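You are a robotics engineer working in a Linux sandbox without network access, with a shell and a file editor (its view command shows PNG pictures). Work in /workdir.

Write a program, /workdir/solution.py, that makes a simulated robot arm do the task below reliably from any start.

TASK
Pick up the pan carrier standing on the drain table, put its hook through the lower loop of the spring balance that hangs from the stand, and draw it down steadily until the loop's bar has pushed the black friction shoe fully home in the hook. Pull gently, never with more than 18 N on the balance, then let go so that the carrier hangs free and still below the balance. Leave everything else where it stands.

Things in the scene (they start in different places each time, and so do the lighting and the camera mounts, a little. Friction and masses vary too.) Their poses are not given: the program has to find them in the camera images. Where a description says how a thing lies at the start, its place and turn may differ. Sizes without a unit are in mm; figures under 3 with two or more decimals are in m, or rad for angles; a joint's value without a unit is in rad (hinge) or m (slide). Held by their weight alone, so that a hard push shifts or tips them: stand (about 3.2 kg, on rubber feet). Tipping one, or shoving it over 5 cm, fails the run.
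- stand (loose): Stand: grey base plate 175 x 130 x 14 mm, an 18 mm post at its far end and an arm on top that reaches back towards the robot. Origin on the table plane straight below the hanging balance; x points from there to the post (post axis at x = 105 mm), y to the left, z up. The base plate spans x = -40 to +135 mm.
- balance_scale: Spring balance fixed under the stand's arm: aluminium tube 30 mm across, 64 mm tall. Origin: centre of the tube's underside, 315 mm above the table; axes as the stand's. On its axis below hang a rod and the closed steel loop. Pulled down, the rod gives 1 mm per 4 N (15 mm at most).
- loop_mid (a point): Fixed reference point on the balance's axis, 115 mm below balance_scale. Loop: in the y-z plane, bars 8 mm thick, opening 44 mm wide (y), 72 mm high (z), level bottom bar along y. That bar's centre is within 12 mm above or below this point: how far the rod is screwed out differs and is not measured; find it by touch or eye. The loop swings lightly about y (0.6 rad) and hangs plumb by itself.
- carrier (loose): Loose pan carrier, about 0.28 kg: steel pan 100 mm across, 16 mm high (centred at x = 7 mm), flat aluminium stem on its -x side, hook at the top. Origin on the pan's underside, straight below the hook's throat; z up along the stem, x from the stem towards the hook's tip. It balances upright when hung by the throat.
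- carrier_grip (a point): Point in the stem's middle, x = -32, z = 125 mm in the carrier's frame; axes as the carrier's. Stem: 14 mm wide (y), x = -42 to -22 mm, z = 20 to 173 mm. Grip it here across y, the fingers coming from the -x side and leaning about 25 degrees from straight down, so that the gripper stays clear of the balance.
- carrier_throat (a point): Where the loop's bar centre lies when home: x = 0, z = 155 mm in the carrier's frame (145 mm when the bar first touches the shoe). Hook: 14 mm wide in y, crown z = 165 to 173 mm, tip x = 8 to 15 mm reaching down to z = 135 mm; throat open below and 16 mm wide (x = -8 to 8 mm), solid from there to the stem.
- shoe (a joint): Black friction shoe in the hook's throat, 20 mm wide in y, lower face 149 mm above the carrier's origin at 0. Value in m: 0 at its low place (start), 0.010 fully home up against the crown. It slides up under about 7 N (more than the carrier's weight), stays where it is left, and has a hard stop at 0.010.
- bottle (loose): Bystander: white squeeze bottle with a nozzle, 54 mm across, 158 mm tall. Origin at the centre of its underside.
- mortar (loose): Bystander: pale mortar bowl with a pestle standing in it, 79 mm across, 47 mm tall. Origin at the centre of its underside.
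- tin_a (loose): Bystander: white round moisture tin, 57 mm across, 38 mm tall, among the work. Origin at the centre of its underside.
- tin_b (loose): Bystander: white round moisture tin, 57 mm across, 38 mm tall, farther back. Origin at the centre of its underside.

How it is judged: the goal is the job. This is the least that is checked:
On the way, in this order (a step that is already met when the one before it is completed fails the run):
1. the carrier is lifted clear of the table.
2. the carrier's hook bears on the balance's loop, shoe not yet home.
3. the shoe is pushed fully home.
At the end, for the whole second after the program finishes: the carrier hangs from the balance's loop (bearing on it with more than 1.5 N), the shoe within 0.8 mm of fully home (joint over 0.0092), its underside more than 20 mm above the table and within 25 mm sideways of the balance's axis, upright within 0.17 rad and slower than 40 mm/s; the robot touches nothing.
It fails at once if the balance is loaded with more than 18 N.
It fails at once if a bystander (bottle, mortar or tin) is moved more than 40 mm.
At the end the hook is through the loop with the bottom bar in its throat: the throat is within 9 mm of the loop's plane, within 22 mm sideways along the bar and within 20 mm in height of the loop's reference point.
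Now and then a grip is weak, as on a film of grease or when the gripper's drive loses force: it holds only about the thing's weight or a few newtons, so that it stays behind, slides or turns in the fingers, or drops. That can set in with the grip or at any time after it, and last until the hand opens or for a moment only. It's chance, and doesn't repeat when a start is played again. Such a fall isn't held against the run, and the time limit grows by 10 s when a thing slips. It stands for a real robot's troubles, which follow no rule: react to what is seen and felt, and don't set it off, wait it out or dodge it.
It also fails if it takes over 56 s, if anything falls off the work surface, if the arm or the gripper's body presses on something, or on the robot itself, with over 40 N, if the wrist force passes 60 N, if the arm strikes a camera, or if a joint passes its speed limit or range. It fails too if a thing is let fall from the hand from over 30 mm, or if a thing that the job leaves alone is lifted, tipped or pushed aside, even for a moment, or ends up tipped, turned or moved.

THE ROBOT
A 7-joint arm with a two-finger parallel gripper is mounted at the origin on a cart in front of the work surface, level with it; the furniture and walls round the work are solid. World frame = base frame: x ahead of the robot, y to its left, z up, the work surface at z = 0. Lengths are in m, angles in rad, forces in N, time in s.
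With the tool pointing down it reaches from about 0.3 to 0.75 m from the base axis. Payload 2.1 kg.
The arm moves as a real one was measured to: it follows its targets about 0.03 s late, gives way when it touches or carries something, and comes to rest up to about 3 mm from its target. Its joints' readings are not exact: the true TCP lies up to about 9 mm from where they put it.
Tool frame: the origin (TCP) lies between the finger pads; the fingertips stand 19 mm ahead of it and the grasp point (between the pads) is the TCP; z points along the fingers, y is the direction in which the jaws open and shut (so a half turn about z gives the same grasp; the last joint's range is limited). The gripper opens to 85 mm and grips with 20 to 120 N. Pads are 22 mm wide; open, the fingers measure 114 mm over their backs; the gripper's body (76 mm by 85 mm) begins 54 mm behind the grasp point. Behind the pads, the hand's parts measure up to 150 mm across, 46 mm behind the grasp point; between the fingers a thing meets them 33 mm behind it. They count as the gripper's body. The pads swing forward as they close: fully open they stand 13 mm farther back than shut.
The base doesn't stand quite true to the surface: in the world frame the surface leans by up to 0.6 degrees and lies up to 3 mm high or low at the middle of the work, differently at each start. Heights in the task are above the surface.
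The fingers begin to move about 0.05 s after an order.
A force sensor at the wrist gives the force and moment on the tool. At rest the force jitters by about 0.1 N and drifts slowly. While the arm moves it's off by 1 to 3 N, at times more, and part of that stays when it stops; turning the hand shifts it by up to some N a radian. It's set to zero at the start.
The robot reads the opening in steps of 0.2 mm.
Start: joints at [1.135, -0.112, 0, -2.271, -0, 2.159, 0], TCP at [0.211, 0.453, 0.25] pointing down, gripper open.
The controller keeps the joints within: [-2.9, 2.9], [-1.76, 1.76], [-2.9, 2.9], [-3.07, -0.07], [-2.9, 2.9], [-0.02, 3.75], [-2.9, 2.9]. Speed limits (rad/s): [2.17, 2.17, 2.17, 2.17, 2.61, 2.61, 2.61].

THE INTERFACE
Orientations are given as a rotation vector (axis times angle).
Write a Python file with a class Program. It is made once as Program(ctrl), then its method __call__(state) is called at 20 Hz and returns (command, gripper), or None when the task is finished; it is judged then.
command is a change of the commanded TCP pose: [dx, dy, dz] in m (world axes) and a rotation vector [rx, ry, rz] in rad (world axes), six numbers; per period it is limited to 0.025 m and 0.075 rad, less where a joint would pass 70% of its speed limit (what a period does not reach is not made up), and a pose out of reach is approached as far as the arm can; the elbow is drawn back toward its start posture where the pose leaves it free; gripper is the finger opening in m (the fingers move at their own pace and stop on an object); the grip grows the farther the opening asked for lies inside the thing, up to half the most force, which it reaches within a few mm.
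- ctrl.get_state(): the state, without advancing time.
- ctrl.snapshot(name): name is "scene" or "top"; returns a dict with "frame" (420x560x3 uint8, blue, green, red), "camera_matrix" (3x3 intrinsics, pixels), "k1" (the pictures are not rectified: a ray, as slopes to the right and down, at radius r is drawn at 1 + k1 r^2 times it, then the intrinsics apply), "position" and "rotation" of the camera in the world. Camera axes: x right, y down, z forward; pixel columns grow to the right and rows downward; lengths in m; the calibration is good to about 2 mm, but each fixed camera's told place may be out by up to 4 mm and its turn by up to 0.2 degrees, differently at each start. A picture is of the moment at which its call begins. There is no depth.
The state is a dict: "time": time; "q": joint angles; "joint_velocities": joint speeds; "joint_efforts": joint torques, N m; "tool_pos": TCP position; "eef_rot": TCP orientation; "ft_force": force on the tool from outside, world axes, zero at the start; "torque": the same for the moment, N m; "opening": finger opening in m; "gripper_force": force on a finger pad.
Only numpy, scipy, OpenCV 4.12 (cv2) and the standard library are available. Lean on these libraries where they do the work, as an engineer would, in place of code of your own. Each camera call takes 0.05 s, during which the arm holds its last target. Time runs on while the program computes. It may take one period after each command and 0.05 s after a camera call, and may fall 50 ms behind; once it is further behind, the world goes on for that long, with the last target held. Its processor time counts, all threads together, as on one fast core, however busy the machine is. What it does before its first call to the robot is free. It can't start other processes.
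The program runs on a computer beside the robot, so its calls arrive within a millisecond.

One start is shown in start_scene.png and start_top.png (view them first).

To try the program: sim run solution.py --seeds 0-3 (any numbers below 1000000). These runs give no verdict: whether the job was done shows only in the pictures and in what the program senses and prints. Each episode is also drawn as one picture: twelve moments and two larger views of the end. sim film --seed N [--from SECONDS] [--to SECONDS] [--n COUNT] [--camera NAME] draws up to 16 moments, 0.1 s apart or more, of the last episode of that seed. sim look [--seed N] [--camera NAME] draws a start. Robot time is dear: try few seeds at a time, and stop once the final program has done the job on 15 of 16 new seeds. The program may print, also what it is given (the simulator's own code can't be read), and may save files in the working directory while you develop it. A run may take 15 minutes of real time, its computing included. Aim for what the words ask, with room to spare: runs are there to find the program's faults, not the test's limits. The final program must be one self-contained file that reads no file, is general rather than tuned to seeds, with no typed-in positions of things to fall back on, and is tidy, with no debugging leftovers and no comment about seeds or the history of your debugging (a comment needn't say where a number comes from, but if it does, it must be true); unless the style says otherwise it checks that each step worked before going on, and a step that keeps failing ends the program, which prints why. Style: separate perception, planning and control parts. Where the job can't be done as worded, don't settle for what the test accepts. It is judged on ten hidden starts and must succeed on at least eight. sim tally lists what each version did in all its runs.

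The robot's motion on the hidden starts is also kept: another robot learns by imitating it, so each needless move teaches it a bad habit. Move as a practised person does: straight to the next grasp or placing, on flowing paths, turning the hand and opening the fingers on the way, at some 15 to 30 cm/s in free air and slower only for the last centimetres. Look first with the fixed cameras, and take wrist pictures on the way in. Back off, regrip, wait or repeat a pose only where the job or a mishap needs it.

View /workdir/start_scene.png

View /workdir/start_top.png

```bash
cd /workdir; ls -la; sim --help; sim run --help; sim look --help; sim film --help; nproc; python3 -c "import cv2,scipy;print(cv2.__version__,scipy.__version__)"; python3 -c "import matplotlib"
```

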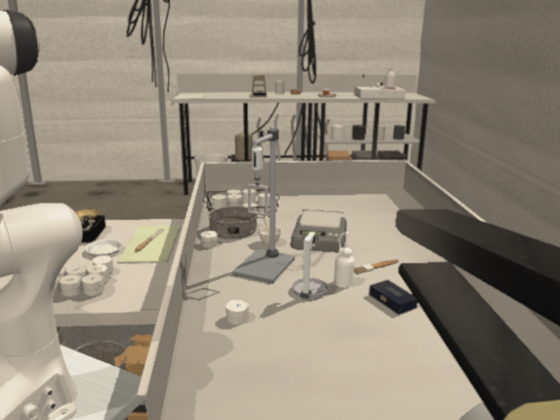

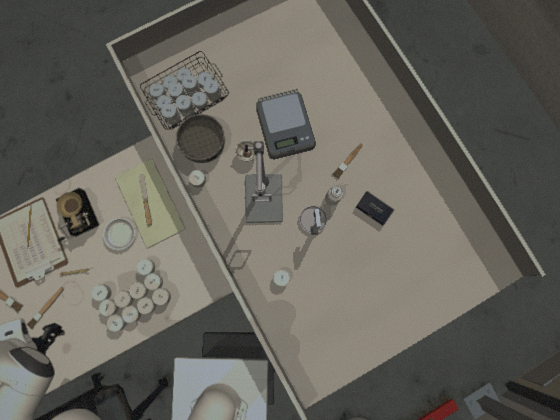

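```text
total 684
drwxr-xr-x  3 agent agent   4096 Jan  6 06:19 .
drwxr-xr-x 23 root  root    4096 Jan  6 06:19 ..
drwxr-xr-x  2 agent agent   4096 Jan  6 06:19 pics
-rw-r--r--  1 agent agent 294151 Jan  1  1970 start_scene.png
-rw-r--r--  1 agent agent 389498 Jan  1  1970 start_top.png
usage: sim [-h] {run,look,film,tally} ...

positional arguments:
  {run,look,film,tally}

options:
  -h, --help            show this help message and exit
usage: sim run [-h] [--seeds SEEDS] [--film] program

positional arguments:
  program

options:
  -h, --help     show this help message and exit
  --seeds SEEDS
  --film
usage: sim look [-h] [--seed SEED] [--camera CAMERA]

options:
  -h, --help       show this help message and exit
  --seed SEED
  --camera CAMERA
usage: sim film [-h] [--seed SEED] [--from START] [--to STOP] [--n N]
                [--camera CAMERA]

options:
  -h, --help       show this help message and exit
  --seed SEED
  --from START
  --to STOP
  --n N
  --camera CAMERA
4
4.12.0 1.16.1
Traceback (most recent call last):
  File "<string>", line 1, in <module>
    import matplotlib
ModuleNotFoundError: No module named 'matplotlib'
```

```bash
cd /workdir; mkdir -p data; cat > grab.py <<'E'
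import numpy as np, pickle, os, time
class Program:
    def __init__(s, ctrl):
        s.c=ctrl
    def __call__(s, st):
        d={'state':st}
        for n in ('scene','top'):
            d[n]=[s.c.snapshot(n) for _ in range(3)]
        print({k:v for k,v in st.items()})
        for n in ('scene','top'): print({k:v for k,v in d[n][0].items() if k!='frame'})
        i=len(os.listdir('/workdir/data'))
        pickle.dump(d,open('/workdir/data/s%03d.pkl'%i,'wb'))
        return None
E
time sim run grab.py --seeds 0-1; ls data pics; sim look --seed 0; sim tally
```

```text
seed 0: ran (1.6 s)
  peaks (forces smoothed over 0.04 s; joint_speed as a share of its limit): {'wrist_N': 0.07, 'joint_speed': 0.0}
  printed:
    {'time': 0.0, 'q': array([ 1.13498626e+00, -1.12587126e-01,  2.69617205e-05, -2.27307162e+00,
           -4.44742925e-05,  2.15862376e+00,  2.65071570e-05]), 'joint_velocities': array([-2.50366148e-03, -1.11840500e-03, -2.05241632e-03, -9.22337558e-05,
            1.05580288e-03,  3.39350036e-03,  4.18755035e-04]), 'joint_efforts': array([ -0.07281838, -26.31789165,  -0.20048818,  23.39617761,
             0.58706463,   2.79317147,  -0.06500145]), 'tool_pos': array([0.21065152, 0.45237357, 0.24972866]), 'eef_rot': array([ 2.64825774e+00,  1.68814511e+00, -2.43005369e-03]), 'ft_force': array([0., 0., 0.]), 'torque': array([-0.0031815 , -0.00205791, -0.00478549]), 'gripper_force': 0.0, 'opening': 0.08544}
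    {'camera_matrix': array([[485.804034  ,   0.        , 280.35882726],
           [  0.        , 485.804034  , 208.72470807],
           [  0.        ,   0.        ,   1.        ]]), 'k1': -0.08524690394082962, 'position': array([-0.46807986, -0.76415936,  0.66255868]), 'rotation': array([-1.68369555,  1.08384408, -0.70351035])}
    {'camera_matrix': array([[429.17543063,   0.        , 281.5771681 ],
           [  0.        , 429.17543063, 208.49170476],
           [  0.        ,   0.        ,   1.        ]]), 'k1': -0.07144401349894884, 'position': array([ 0.4125779 , -0.18812505,  1.48842388]), 'rotation': array([-2.12661013,  2.11870075, -0.19380168])}
seed 1: ran (1.6 s)
  peaks (forces smoothed over 0.04 s; joint_speed as a share of its limit): {'wrist_N': 0.05, 'joint_speed': 0.0}
  printed:
    {'time': 0.0, 'q': array([ 1.13500291e+00, -1.12566777e-01,  3.24234512e-06, -2.27308378e+00,
           -4.00722442e-05,  2.15866656e+00, -7.19570847e-06]), 'joint_velocities': array([-0.00210121, -0.00010535,  0.0027079 ,  0.0021643 ,  0.00150679,
            0.00200401,  0.00110098]), 'joint_efforts': array([ -0.20716937, -26.08169297,  -0.34385264,  23.48035999,
             0.59692074,   2.81498235,  -0.06450143]), 'tool_pos': array([0.2106557 , 0.45237665, 0.24971675]), 'eef_rot': array([ 2.64824639e+00,  1.68818320e+00, -2.42180312e-03]), 'ft_force': array([0., 0., 0.]), 'torque': array([ 0.00472237, -0.01080456,  0.00319664]), 'gripper_force': 0.0, 'opening': 0.08544}
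    {'camera_matrix': array([[485.804034  ,   0.        , 280.35882726],
           [  0.        , 485.804034  , 208.72470807],
           [  0.        ,   0.        ,   1.        ]]), 'k1': -0.08524690394082962, 'position': array([-0.44732337, -0.74229507,  0.67665233]), 'rotation': array([-1.71041547,  1.06609013, -0.71804711])}
    {'camera_matrix': array([[429.17543063,   0.        , 281.5771681 ],
           [  0.        , 429.17543063, 208.49170476],
           [  0.        ,   0.        ,   1.        ]]), 'k1': -0.07144401349894884, 'position': array([ 0.42685476, -0.19047388,  1.48446035]), 'rotation': array([-2.12513675,  2.16518918, -0.17178383])}
2 run
data:
s000.pkl
s001.pkl

pics:
picture: /workdir/pics/look_1.png
version 1, grab.py: 2 runs, on seeds 0-1; peak wrist force 0 N, highest fall 0 mm, largest shift of a thing to be left alone 1 mm
The program as it stands hasn't run.

real	0m8.479s
user	0m0.028s
sys	0m0.005s
```

View /workdir/pics/look_1.png

```bash
cd /workdir; cat > v.py <<'E'
import pickle,cv2,numpy as np,sys
from scipy.spatial.transform import Rotation as R
def proj(c,P):
    Q=(np.atleast_2d(P)-c['position'])@R.from_rotvec(c['rotation']).as_matrix()
    u=Q[:,:2]/Q[:,2:]; u=u*(1+c['k1']*(u**2).sum(1,keepdims=True)); K=c['camera_matrix']
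    return u*K[0,0]+K[:2,2]
if __name__=='__main__':
  for i in (0,1):
    d=pickle.load(open('data/s%03d.pkl'%i,'rb'))
    a=d['scene'][0]['frame'][100:340,190:390]; b=d['top'][0]['frame'][80:320,180:380]
    print(np.std(d['scene'][0]['frame']*1.-d['scene'][1]['frame']),np.std(d['top'][0]['frame']*1.-d['top'][1]['frame']))
    cv2.imwrite('pics/z%d.png'%i,cv2.resize(np.hstack([a,b]),None,fx=4,fy=4,interpolation=cv2.INTER_CUBIC))
E
python3 v.py; python3 -c "import cv2;print(cv2.imread('/workdir/pics/look_1.png').shape)"; sim look --camera x
```

View /workdir/pics/z0.png

View /workdir/pics/z1.png

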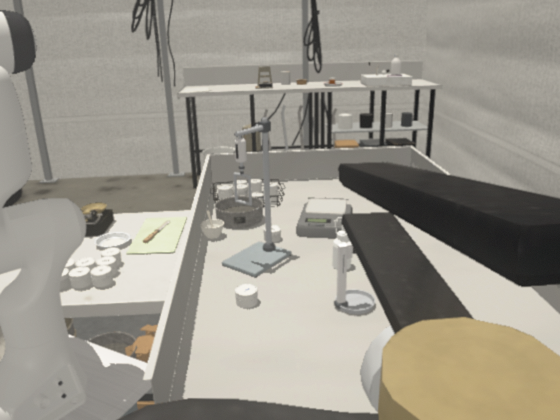

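```text
1.103378798161324 3.1578697320576743
0.9987868109325818 3.0737452950176336
(420, 560, 3)
refused: cameras: scene, top
```

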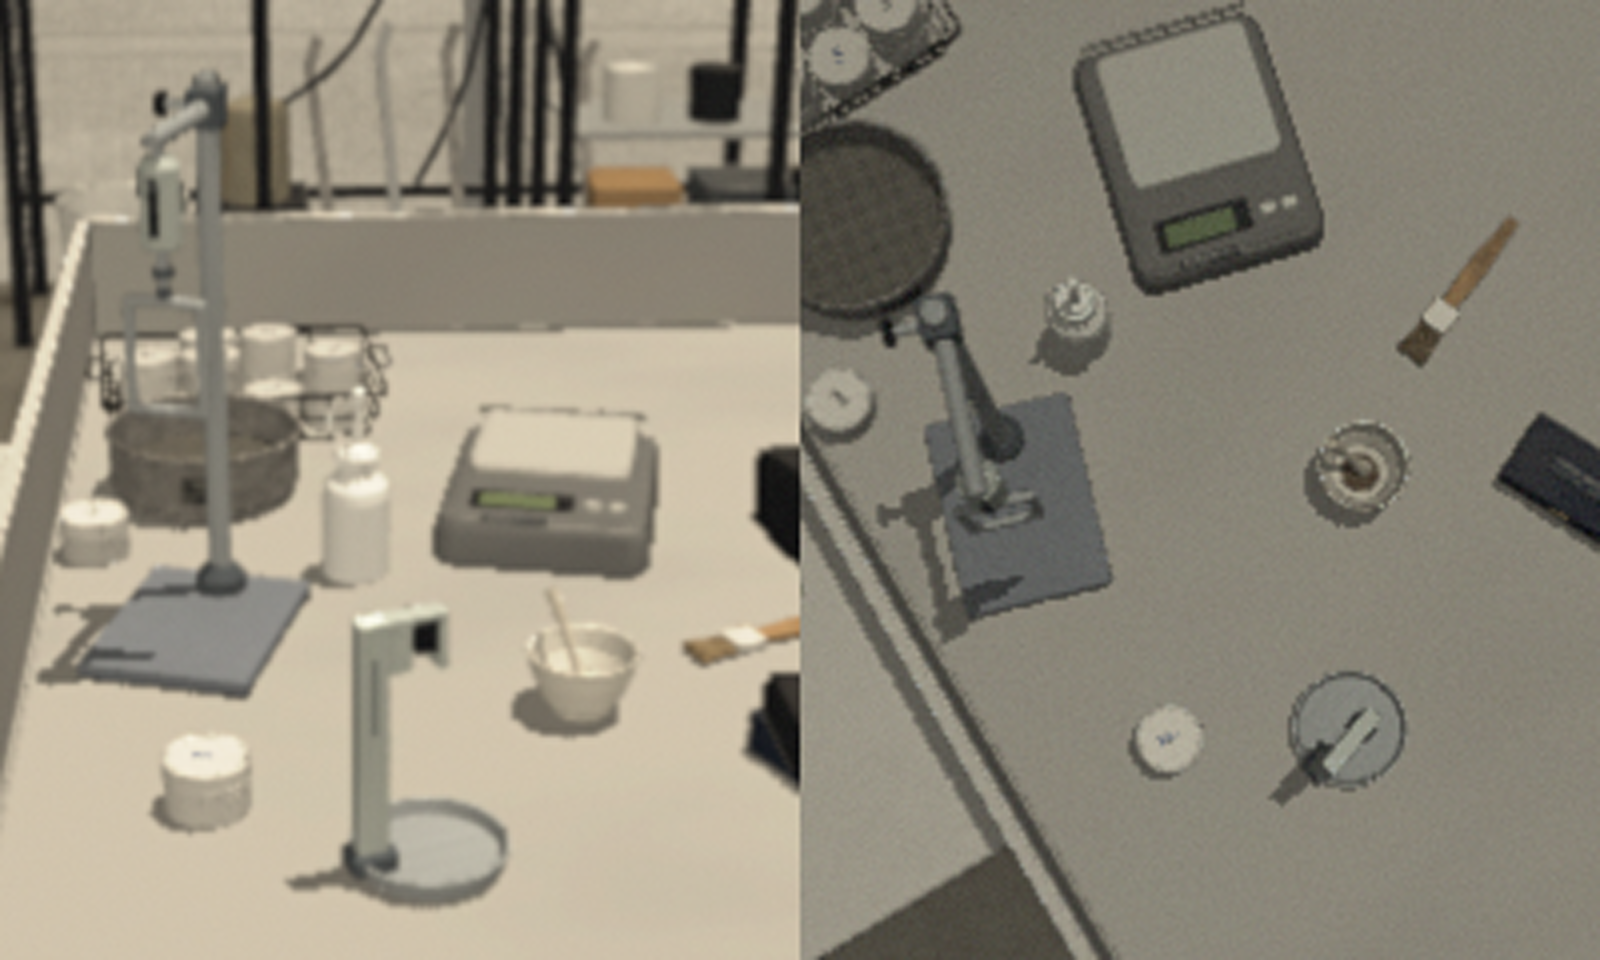

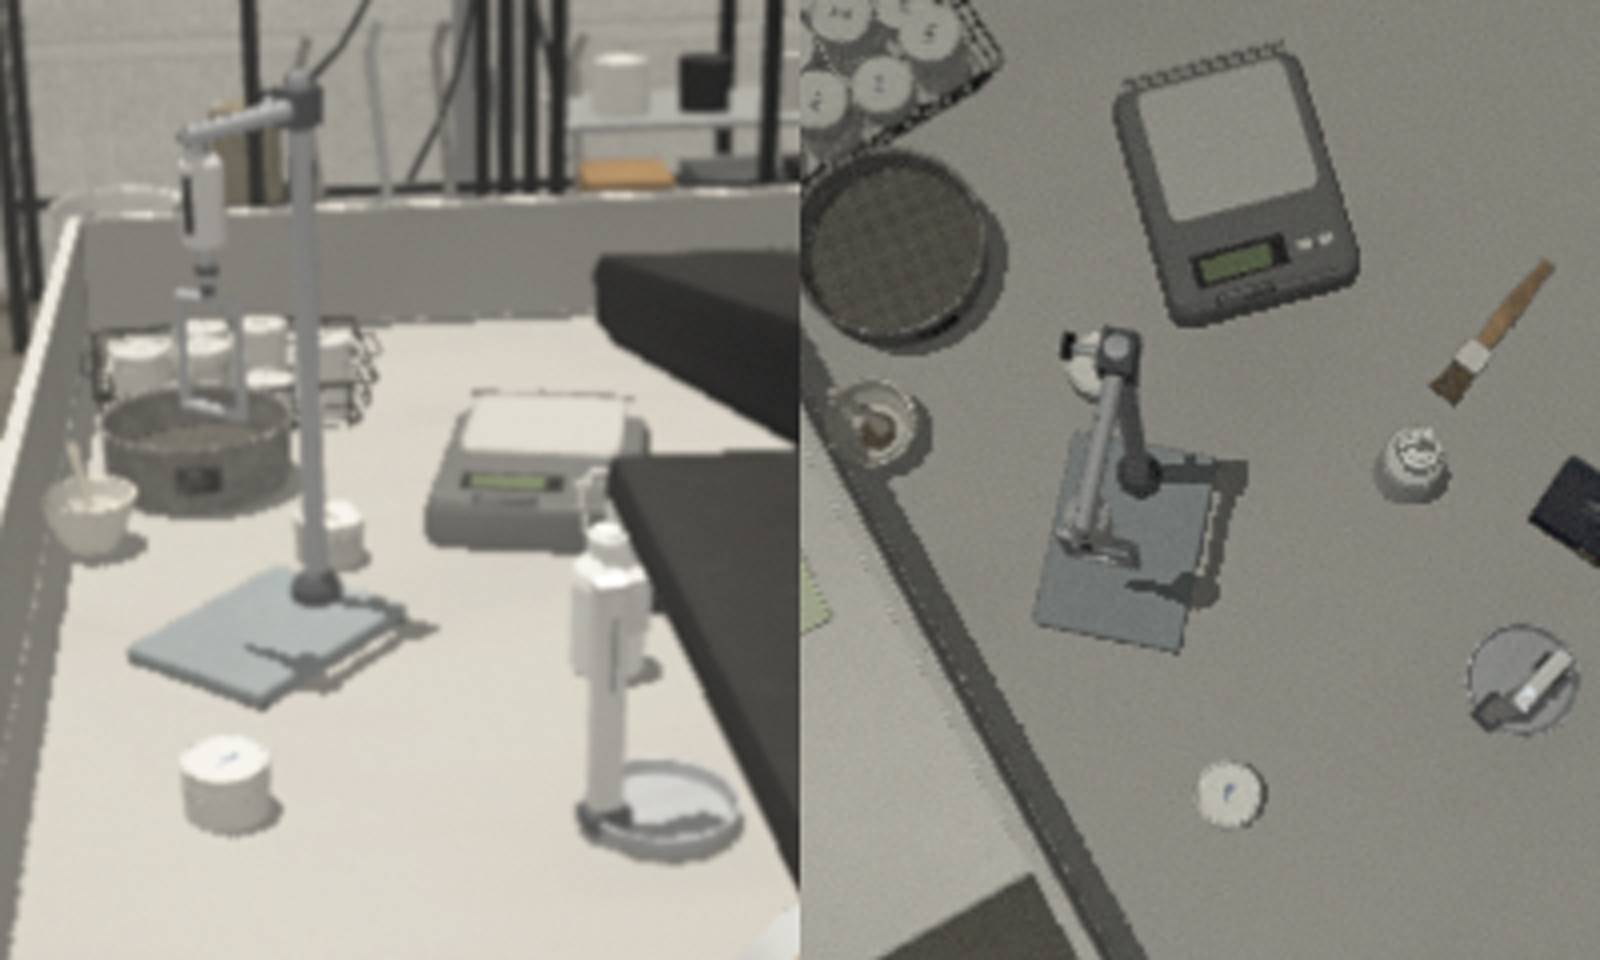

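```bash
cd /workdir; sed -i '/print/d; s/i=len.*/i=int(abs(d["top"][0]["position"][0])*1e8)%1000000/; s/s%03d/t%06d/' grab.py; sed -i 's/^        pickle.dump\(.*\)/        pickle.dump\1; print(i)/' grab.py; sim run grab.py --seeds 2-15 | grep -v peaks | paste - - - 
cat > m.py <<'E'
import pickle,cv2,numpy as np,glob
fs=sorted(glob.glob('data/*.pkl'))
for n in ('scene','top'):
    ims=[]
    for f in fs:
        d=pickle.load(open(f,'rb')); a=d[n][0]['frame']
        a=(a[90:370,170:450] if n=='scene' else a[70:350,160:440]).copy()
        a=cv2.resize(a,None,fx=1.6,fy=1.6,interpolation=cv2.INTER_CUBIC)
        cv2.putText(a,str(len(ims)),(5,20),0,.7,(0,0,255),2); ims.append(a)
    cv2.imwrite('pics/m_%s.png'%n,np.vstack([np.hstack(ims[i:i+4]) for i in range(0,16,4)]))
E
python3 m.py
```

View /workdir/pics/m_scene.png

View /workdir/pics/m_top.png

```text
seed 2: ran (1.6 s)	  printed:	    643330
seed 3: ran (1.6 s)	  printed:	    965654
seed 4: ran (1.6 s)	  printed:	    505518
seed 5: ran (1.6 s)	  printed:	    42247
seed 6: ran (1.6 s)	  printed:	    957657
seed 7: ran (1.6 s)	  printed:	    946183
seed 8: ran (1.6 s)	  printed:	    427608
seed 9: ran (1.6 s)	  printed:	    660148
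seed 10: ran (1.6 s)	  printed:	    289537
seed 11: ran (1.6 s)	  printed:	    639876
seed 12: ran (1.6 s)	  printed:	    585249
seed 13: ran (1.6 s)	  printed:	    257477
seed 14: ran (1.6 s)	  printed:	    334906
seed 15: ran (1.6 s)	  printed:	    990224
14 run
```

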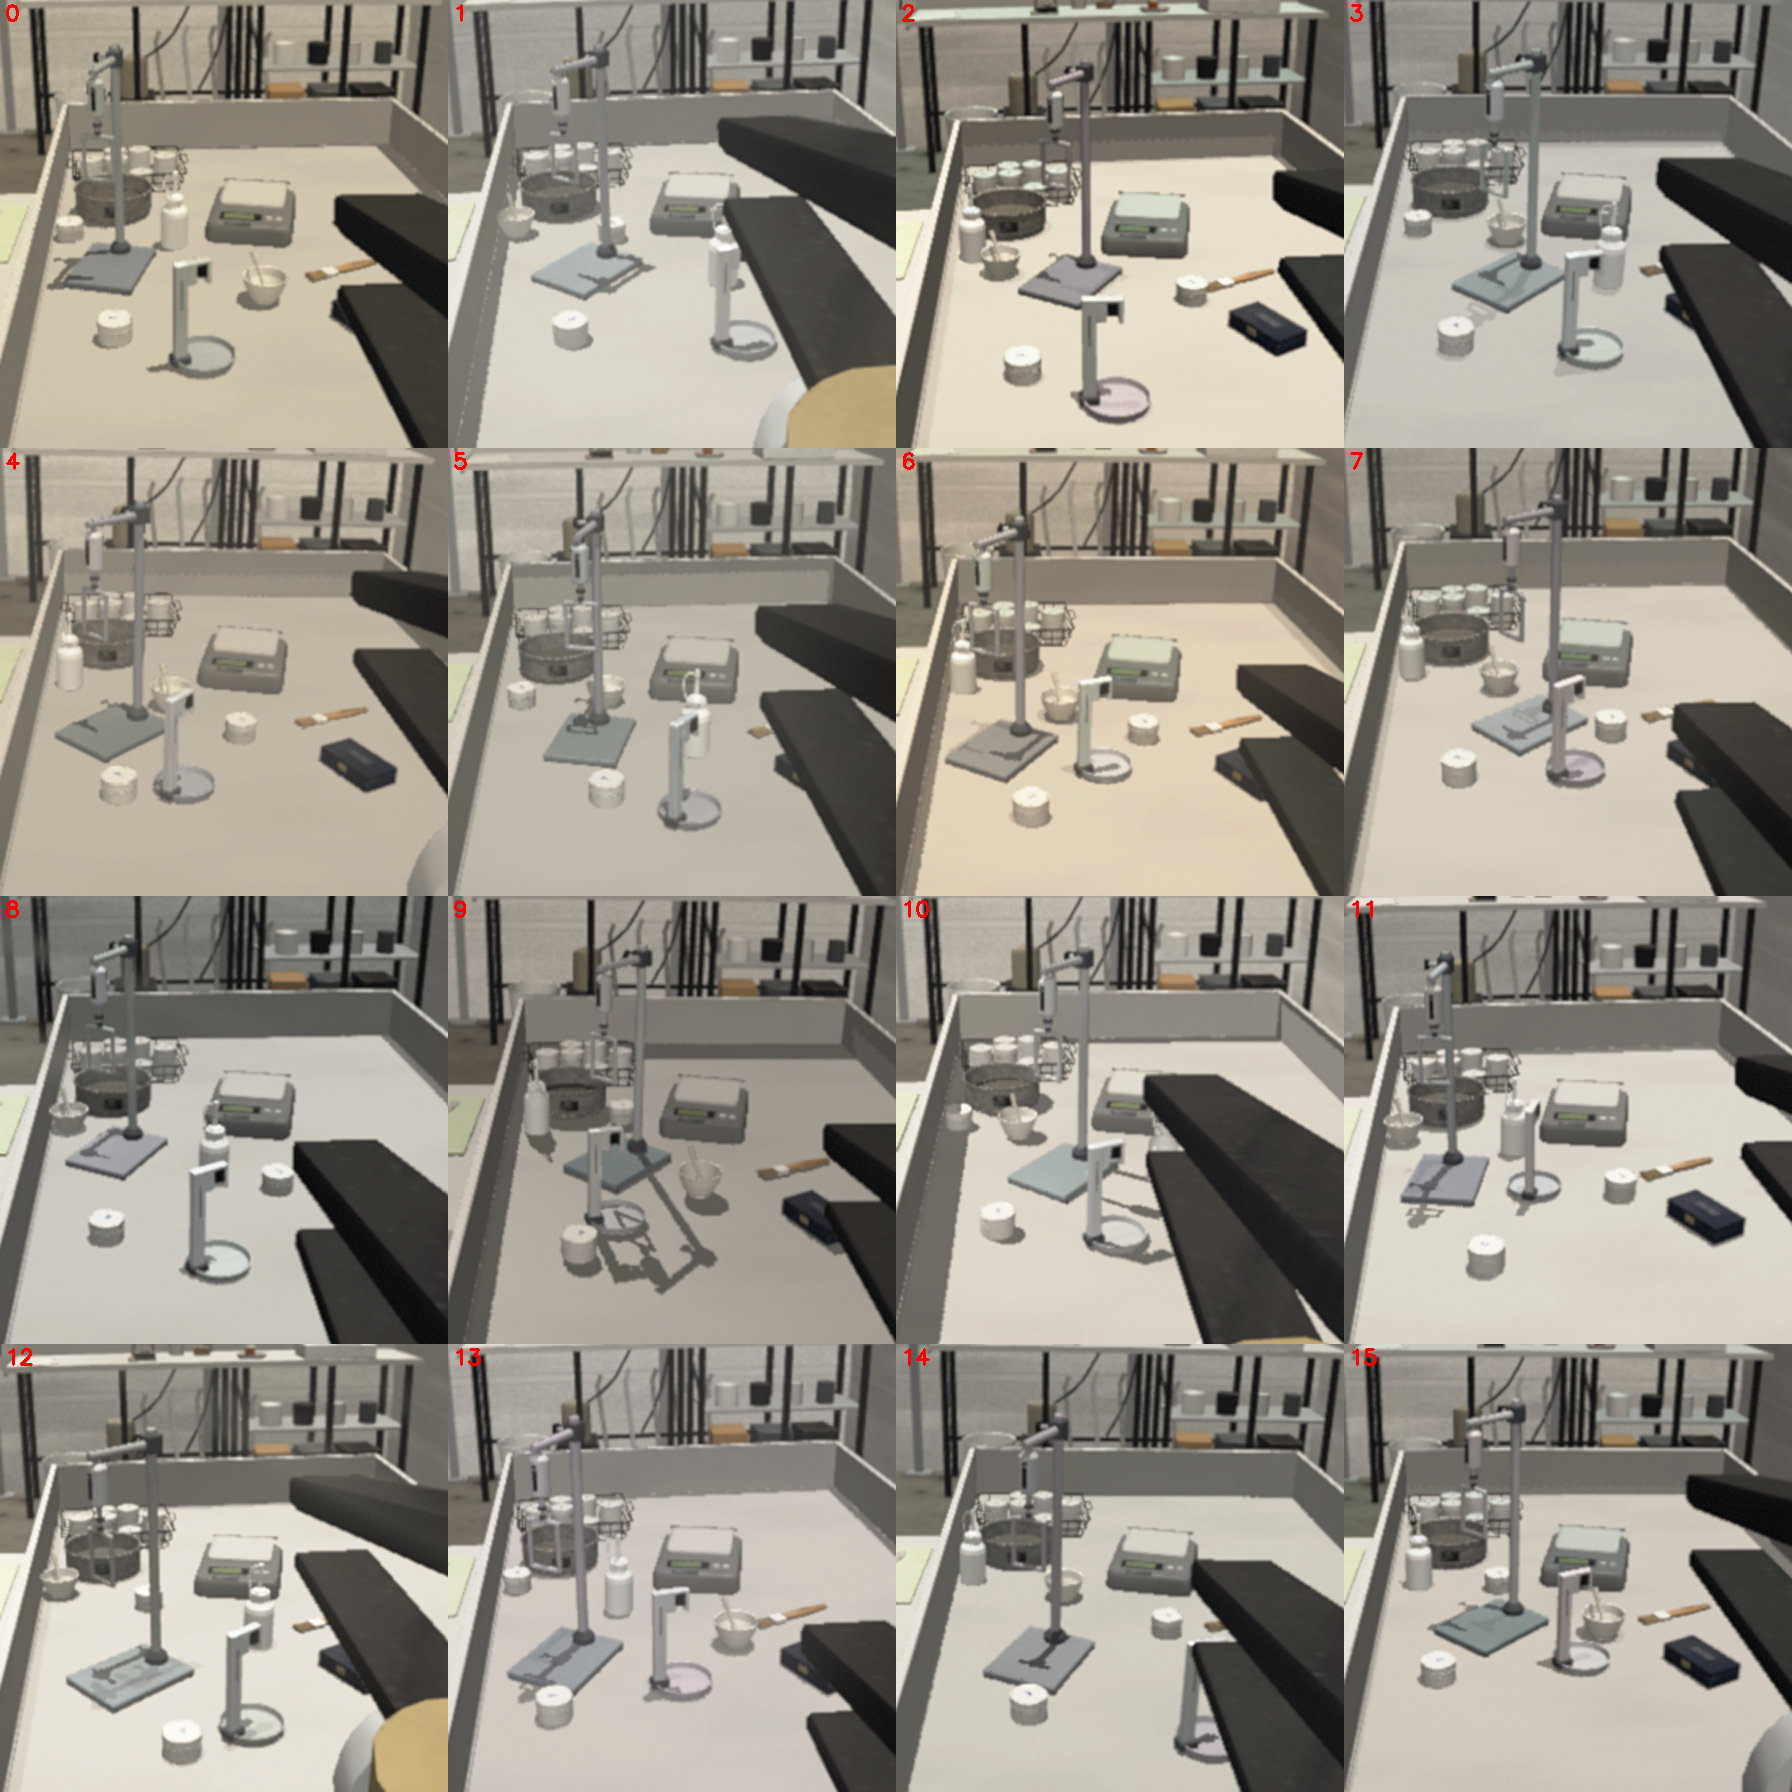

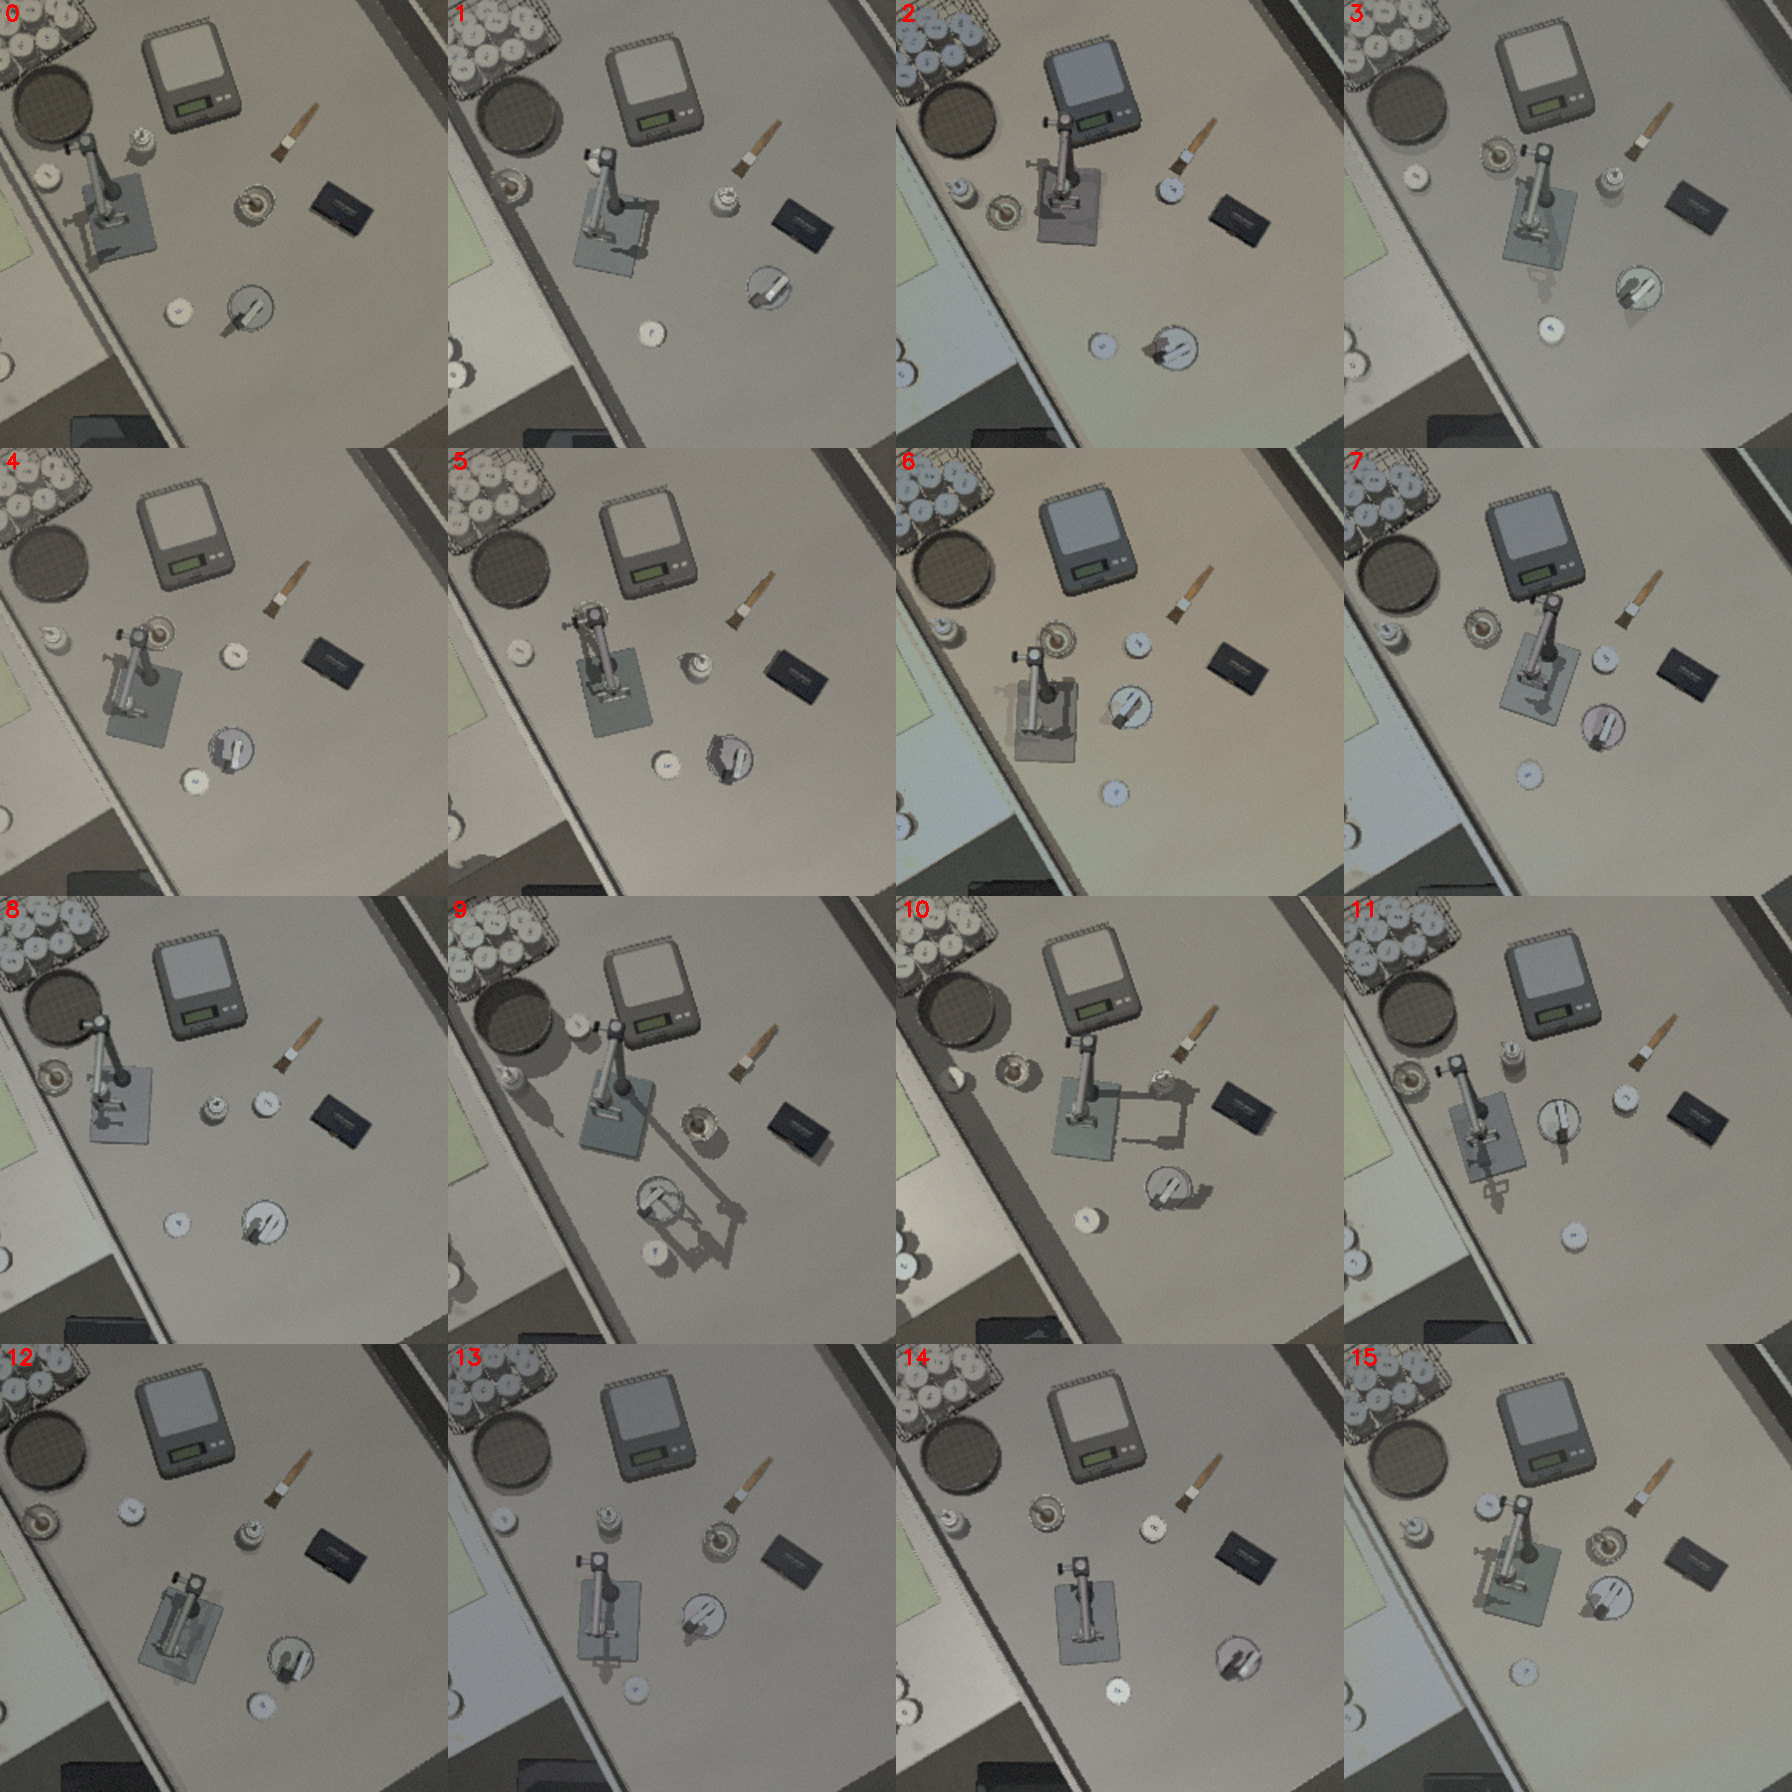

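```bash
cd /workdir; cat > z.py <<'E'
import pickle,cv2,numpy as np,glob
fs=sorted(glob.glob('data/*.pkl'))
def im(i,n): 
    d=pickle.load(open(fs[i],'rb')); return np.mean([s['frame'] for s in d[n]],0)
def crop(i,n,mx,my,w,h,f):
    ox,oy=(170,90) if n=='scene' else (160,70)
    x=int(ox+(mx%448)/1.6); y=int(oy+(my%448)/1.6)
    a=im(i,n)[y-h//2:y+h//2,x-w//2:x+w//2]
    a=np.clip((a-a.min())/(a.max()-a.min())*255,0,255).astype(np.uint8)
    return cv2.resize(a,None,fx=f,fy=f,interpolation=cv2.INTER_CUBIC)
r1=np.hstack([crop(i,'scene',x,y,56,90,8) for i,x,y in [(0,200,318),(2,1113,358),(8,215,1220),(13,678,1642)]])
r2=np.hstack([crop(i,'top',x,y,40,40,11.2) for i,x,y in [(0,250,308),(2,1175,348),(8,265,1222),(13,703,1615)]])
cv2.imwrite('pics/a.png',np.vstack([r1,r2]))
r1=np.hstack([crop(i,'scene',x,y,56,110,8) for i,x,y in [(1,580,125),(2,1070,140),(7,1535,575),(12,125,1505)]])
r2=np.hstack([crop(i,'top',x,y,64,100,7) for i,x,y in [(1,610,210),(3,1540,205),(13,605,1605),(12,180,1625)]])
cv2.imwrite('pics/b.png',np.vstack([r1,r2]))
E
python3 z.py
```

View /workdir/pics/a.png

View /workdir/pics/b.png

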